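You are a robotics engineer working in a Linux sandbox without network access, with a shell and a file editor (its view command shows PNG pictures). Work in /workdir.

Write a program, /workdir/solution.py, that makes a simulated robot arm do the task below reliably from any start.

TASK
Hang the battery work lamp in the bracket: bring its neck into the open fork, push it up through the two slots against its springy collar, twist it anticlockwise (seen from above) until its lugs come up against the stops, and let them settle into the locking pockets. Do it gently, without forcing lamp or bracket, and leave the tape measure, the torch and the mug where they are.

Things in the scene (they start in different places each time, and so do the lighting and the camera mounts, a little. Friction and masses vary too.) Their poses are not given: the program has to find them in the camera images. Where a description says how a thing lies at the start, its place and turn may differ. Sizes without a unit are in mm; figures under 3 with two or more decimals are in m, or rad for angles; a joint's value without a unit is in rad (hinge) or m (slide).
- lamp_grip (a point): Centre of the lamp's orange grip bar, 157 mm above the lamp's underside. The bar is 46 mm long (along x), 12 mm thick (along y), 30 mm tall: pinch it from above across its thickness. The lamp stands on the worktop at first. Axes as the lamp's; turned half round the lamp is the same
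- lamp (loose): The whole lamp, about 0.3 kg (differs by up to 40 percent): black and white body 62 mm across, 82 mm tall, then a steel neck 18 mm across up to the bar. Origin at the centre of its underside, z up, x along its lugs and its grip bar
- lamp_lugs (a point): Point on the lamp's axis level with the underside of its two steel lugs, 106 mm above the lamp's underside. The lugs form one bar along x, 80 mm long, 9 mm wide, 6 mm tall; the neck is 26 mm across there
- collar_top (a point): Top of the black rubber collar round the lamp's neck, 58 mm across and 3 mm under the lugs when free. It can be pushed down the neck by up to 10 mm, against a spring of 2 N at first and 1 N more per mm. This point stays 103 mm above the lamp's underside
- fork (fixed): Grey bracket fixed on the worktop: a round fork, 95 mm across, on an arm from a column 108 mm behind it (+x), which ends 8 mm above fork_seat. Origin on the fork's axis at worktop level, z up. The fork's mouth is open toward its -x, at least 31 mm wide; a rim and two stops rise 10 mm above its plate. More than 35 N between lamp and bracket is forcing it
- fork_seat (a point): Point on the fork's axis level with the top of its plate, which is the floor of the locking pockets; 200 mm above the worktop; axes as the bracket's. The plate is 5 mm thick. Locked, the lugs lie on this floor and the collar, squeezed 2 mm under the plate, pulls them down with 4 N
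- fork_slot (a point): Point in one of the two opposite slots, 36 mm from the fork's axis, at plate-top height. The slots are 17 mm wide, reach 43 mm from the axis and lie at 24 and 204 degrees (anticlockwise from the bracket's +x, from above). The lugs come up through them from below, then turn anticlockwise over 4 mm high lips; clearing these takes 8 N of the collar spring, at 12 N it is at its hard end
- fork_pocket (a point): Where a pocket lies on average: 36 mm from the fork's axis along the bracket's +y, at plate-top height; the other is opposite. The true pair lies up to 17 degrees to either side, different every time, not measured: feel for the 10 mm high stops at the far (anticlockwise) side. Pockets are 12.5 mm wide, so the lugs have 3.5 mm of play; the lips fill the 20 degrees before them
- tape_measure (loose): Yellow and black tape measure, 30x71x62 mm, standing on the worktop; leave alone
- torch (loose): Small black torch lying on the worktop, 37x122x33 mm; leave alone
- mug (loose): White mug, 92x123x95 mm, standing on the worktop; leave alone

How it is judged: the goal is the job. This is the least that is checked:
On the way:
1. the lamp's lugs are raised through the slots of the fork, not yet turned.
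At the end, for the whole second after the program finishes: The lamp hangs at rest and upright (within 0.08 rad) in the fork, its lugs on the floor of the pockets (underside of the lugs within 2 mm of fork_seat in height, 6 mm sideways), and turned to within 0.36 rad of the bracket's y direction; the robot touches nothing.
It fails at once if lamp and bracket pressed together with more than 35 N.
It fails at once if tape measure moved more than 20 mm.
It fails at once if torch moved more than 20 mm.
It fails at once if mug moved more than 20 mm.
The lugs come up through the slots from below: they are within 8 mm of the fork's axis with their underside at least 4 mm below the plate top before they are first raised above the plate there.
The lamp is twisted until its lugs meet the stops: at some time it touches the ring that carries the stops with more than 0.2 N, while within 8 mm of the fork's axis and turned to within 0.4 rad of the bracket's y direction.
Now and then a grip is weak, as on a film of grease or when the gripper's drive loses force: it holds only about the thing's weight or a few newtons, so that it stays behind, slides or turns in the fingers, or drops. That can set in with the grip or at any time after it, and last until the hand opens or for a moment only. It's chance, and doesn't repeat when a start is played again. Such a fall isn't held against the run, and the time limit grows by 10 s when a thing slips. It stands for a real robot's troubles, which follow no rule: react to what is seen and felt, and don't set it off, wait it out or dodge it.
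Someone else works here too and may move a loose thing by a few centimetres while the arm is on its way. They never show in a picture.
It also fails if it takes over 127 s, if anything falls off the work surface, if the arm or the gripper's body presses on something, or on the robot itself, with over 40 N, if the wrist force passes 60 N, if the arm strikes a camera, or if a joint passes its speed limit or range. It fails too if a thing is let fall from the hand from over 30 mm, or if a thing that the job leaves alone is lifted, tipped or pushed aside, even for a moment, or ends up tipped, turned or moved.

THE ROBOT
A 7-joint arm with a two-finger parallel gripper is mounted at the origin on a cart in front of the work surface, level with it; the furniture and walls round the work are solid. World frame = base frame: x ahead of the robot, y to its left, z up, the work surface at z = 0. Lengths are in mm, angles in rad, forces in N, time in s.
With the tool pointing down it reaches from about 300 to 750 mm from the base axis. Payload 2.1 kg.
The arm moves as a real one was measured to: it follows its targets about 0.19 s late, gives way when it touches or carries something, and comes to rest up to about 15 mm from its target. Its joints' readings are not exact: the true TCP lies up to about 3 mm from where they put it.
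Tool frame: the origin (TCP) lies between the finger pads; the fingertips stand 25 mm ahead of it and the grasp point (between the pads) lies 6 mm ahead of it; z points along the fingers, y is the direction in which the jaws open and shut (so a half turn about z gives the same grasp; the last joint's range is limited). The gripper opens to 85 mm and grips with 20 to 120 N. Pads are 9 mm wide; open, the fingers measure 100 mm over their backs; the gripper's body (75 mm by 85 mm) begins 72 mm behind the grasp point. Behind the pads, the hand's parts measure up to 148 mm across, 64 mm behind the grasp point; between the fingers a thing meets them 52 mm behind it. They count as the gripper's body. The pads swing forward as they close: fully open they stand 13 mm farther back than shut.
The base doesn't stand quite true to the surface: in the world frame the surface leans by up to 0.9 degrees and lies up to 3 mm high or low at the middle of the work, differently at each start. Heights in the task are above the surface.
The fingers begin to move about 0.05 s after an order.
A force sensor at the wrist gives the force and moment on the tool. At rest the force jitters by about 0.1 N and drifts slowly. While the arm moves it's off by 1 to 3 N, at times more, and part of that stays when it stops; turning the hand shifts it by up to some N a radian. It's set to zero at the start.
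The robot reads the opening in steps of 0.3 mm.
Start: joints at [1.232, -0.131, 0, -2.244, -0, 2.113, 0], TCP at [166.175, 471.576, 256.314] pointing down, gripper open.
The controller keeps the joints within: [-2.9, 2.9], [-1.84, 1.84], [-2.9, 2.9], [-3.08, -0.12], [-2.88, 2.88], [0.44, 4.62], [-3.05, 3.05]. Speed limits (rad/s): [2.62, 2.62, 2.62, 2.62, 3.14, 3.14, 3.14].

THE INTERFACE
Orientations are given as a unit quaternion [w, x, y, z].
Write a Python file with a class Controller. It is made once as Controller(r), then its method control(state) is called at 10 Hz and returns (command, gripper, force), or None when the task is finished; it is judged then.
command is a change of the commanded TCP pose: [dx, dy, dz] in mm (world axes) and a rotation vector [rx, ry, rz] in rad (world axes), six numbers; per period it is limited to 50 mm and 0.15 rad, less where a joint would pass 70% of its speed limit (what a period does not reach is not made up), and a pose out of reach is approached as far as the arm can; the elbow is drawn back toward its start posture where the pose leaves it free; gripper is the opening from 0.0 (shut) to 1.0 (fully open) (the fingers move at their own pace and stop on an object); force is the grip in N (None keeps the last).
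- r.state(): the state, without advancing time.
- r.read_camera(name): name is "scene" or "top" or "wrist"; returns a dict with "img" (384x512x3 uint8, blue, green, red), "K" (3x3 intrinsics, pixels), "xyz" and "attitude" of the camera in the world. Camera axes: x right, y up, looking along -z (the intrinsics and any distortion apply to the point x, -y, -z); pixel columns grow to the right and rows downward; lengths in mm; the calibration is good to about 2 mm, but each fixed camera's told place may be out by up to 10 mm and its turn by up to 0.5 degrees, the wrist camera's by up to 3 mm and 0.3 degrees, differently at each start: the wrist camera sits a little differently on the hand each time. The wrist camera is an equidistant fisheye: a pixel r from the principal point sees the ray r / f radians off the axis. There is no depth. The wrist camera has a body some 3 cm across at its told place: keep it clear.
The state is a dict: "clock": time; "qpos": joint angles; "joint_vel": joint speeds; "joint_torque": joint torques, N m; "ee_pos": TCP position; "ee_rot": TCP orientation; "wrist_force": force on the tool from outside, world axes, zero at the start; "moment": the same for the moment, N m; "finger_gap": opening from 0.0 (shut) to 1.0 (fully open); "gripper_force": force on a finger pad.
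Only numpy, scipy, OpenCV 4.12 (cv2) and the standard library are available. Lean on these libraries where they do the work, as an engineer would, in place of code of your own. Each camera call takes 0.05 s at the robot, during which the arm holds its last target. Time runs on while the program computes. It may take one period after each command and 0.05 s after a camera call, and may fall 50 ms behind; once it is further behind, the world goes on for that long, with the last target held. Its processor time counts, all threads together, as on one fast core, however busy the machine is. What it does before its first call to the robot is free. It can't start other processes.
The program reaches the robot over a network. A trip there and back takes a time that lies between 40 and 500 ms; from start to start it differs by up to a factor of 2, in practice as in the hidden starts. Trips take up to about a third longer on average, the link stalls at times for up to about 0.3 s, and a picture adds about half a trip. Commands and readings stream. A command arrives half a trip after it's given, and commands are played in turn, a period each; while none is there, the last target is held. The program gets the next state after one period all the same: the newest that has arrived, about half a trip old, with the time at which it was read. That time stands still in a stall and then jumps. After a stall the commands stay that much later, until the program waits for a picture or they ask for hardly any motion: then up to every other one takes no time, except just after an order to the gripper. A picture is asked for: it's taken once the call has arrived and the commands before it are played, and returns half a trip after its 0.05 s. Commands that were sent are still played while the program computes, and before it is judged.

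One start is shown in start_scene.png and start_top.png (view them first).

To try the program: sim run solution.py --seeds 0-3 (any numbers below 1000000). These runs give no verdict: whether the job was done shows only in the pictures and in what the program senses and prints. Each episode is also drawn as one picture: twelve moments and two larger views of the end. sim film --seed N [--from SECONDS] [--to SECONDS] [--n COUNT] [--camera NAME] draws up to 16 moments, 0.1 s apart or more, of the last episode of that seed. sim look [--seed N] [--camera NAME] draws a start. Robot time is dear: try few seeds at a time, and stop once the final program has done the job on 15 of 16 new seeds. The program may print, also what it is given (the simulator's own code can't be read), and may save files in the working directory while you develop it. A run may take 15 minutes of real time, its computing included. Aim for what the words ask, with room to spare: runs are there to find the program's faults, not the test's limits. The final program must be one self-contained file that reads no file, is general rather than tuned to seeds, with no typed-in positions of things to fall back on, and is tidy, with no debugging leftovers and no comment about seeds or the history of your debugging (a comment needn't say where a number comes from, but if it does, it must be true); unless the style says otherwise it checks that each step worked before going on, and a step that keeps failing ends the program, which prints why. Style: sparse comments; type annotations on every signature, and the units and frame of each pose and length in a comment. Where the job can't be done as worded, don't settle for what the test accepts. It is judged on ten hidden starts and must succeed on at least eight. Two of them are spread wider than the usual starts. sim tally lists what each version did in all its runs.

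```bash
cd /workdir; ls -la; sim --help; sim run --help; sim film --help; sim look --help; nproc; python3 -V
```

View /workdir/start_scene.png

View /workdir/start_top.png

```text
total 548
drwxr-xr-x  3 agent agent   4096 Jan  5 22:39 .
drwxr-xr-x 23 root  root    4096 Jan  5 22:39 ..
drwxr-xr-x  2 agent agent   4096 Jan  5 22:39 pics
-rw-r--r--  1 agent agent 256484 Jan  1  1970 start_scene.png
-rw-r--r--  1 agent agent 289257 Jan  1  1970 start_top.png
usage: sim [-h] {run,look,film,tally} ...

positional arguments:
  {run,look,film,tally}

options:
  -h, --help            show this help message and exit
usage: sim run [-h] [--seeds SEEDS] [--film] program

positional arguments:
  program

options:
  -h, --help     show this help message and exit
  --seeds SEEDS
  --film
usage: sim film [-h] [--seed SEED] [--from START] [--to STOP] [--n N]
                [--camera CAMERA]

options:
  -h, --help       show this help message and exit
  --seed SEED
  --from START
  --to STOP
  --n N
  --camera CAMERA
usage: sim look [-h] [--seed SEED] [--camera CAMERA]

options:
  -h, --help       show this help message and exit
  --seed SEED
  --camera CAMERA
4
Python 3.13.15
```

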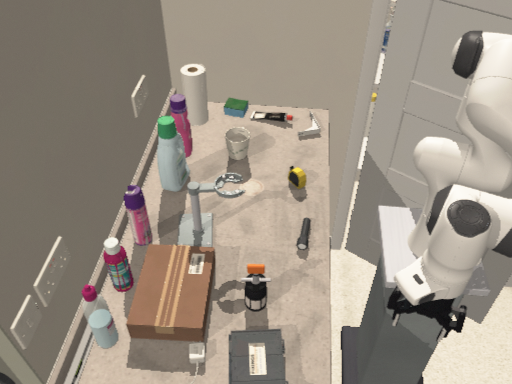

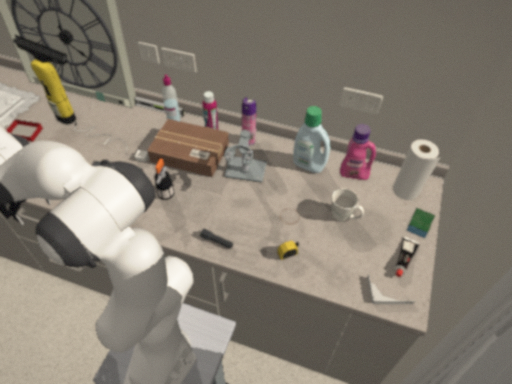

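```bash
cd /workdir; ls pics; for s in 1 2 3; do sim look --seed $s; done; sim look --seed 0 --camera wrist; sim tally; ls pics; python3 -c "import scipy,cv2,numpy;print(scipy.__version__,cv2.__version__,numpy.__version__)"; pip list 2>/dev/null
```

```text
picture: /workdir/pics/look_1.png
picture: /workdir/pics/look_2.png
picture: /workdir/pics/look_3.png
picture: /workdir/pics/look_4.png
no runs yet
look_1.png
look_2.png
look_3.png
look_4.png
1.16.1 4.12.0 2.3.5
```

View /workdir/pics/look_1.png

View /workdir/pics/look_2.png

View /workdir/pics/look_3.png

View /workdir/pics/look_4.png

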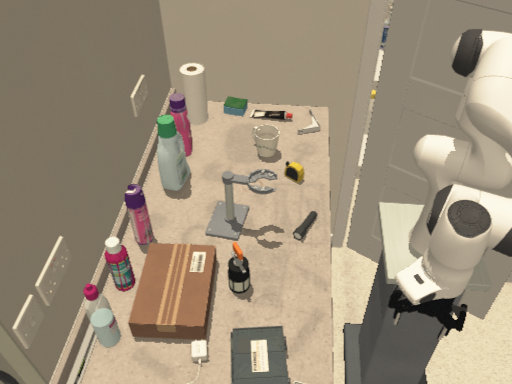

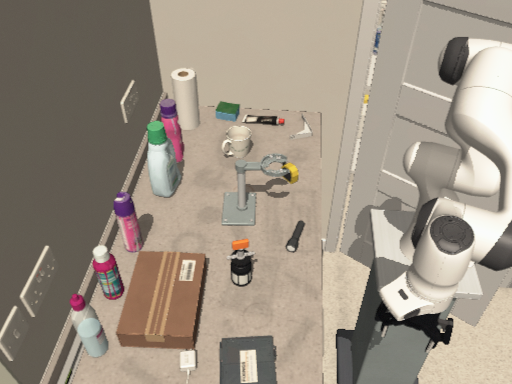

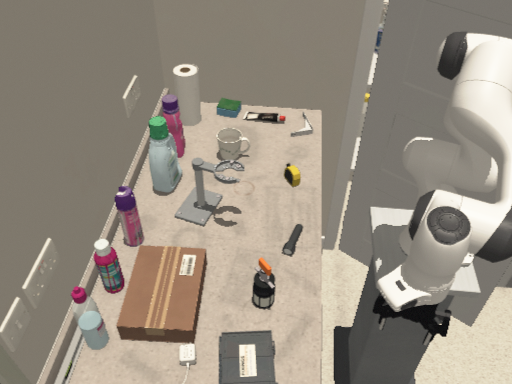

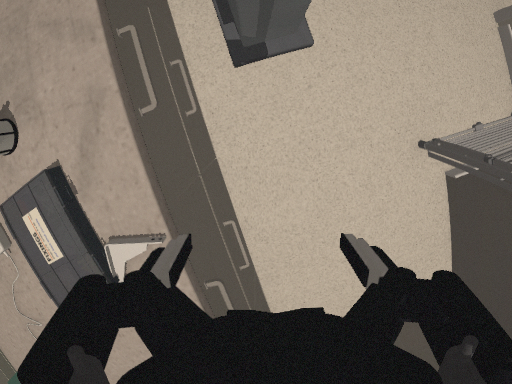

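```bash
cd /workdir; mkdir -p dev data; cat > dev/p0.py <<'E'
import numpy as np, pickle, time, os
class Controller:
    def __init__(s,r):
        s.r=r
    def control(s,st):
        d={n:s.r.read_camera(n) for n in ("scene","top","wrist")}
        d['st']=st
        np.set_printoptions(precision=4,suppress=True)
        print(st)
        for n in ("scene","top","wrist"):
            print(n,{k:v for k,v in d[n].items() if k!='img'})
        print(s.r.state()['clock'], os.getcwd())
        pickle.dump(d,open('/workdir/data/p0_%d.pkl'%int(abs(d['scene']['xyz'][0]*1000)),'wb'))
        return None
E
sim run dev/p0.py --seeds 0-1; ls data
```

```text
seed 0: ran (2.37 s)
  peaks (forces smoothed over 0.04 s; joint_speed as a share of its limit): {'wrist_N': 0.05, 'joint_speed': 0.0}
  printed:
    {'clock': 0.0, 'qpos': array([ 1.232 , -0.1293,  0.    , -2.2447, -0.    ,  2.1128,  0.    ]), 'joint_vel': array([-0.0021, -0.0008, -0.0015,  0.0002,  0.001 ,  0.0034,  0.0004]), 'joint_torque': array([ -0.111 , -26.9667,  -0.2065,  23.4159,   0.6734,   2.4773,
             0.0988]), 'ee_pos': array([166.0184, 471.1319, 254.9672]), 'ee_rot': array([ 0.0008,  0.8162,  0.5778, -0.0011]), 'wrist_force': array([0., 0., 0.]), 'moment': array([-0.0019, -0.0012, -0.0028]), 'gripper_force': 0.0, 'finger_gap': 1.001592505854801}
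    scene {'K': array([[485.8198,   0.    , 258.0473],
           [  0.    , 485.8198, 189.3339],
           [  0.    ,   0.    ,   1.    ]]), 'xyz': array([ 436.0439, 1011.2301, 1188.852 ]), 'attitude': array([-0.0196, -0.016 ,  0.3888,  0.921 ])}
    top {'K': array([[432.9612,   0.    , 252.9644],
           [  0.    , 432.9612, 192.75  ],
           [  0.    ,   0.    ,   1.    ]]), 'xyz': array([-300.4406, -371.9718, 1276.7614]), 'attitude': array([ 0.775 ,  0.2731, -0.1864, -0.5386])}
    wrist {'K': array([[303.6922,   0.    , 255.4098],
           [  0.    , 303.6922, 189.0747],
           [  0.    ,   0.    ,   1.    ]]), 'xyz': array([149.1328, 405.9778, 401.9567]), 'attitude': array([ 0.168 , -0.0202, -0.1182,  0.9785])}
    0.9583 /workdir
seed 1: ran (2.41 s)
  peaks (forces smoothed over 0.04 s; joint_speed as a share of its limit): {'wrist_N': 0.05, 'joint_speed': 0.0}
  printed:
    {'clock': 0.0, 'qpos': array([ 1.232 , -0.1293,  0.    , -2.2447,  0.    ,  2.1128, -0.    ]), 'joint_vel': array([-0.0019,  0.0004,  0.0023,  0.0018,  0.0013,  0.0014,  0.0009]), 'joint_torque': array([ -0.3387, -26.5999,  -0.4539,  23.5509,   0.7003,   2.5153,
             0.098 ]), 'ee_pos': array([166.0206, 471.1376, 254.9533]), 'ee_rot': array([ 0.0008,  0.8162,  0.5778, -0.0011]), 'wrist_force': array([0., 0., 0.]), 'moment': array([ 0.0028, -0.0064,  0.0019]), 'gripper_force': 0.0, 'finger_gap': 1.001592505854801}
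    scene {'K': array([[485.8198,   0.    , 258.0473],
           [  0.    , 485.8198, 189.3339],
           [  0.    ,   0.    ,   1.    ]]), 'xyz': array([ 468.2425, 1041.6376, 1175.8652]), 'attitude': array([-0.0453, -0.0142,  0.3893,  0.9199])}
    top {'K': array([[432.9612,   0.    , 252.9644],
           [  0.    , 432.9612, 192.75  ],
           [  0.    ,   0.    ,   1.    ]]), 'xyz': array([-290.1208, -369.4374, 1279.227 ]), 'attitude': array([ 0.7741,  0.2639, -0.173 , -0.5488])}
    wrist {'K': array([[303.6922,   0.    , 255.4098],
           [  0.    , 303.6922, 189.0747],
           [  0.    ,   0.    ,   1.    ]]), 'xyz': array([149.1348, 405.9867, 401.9471]), 'attitude': array([ 0.168 , -0.0202, -0.1182,  0.9785])}
    1.0167 /workdir
2 run
p0_436043.pkl
p0_468242.pkl
```

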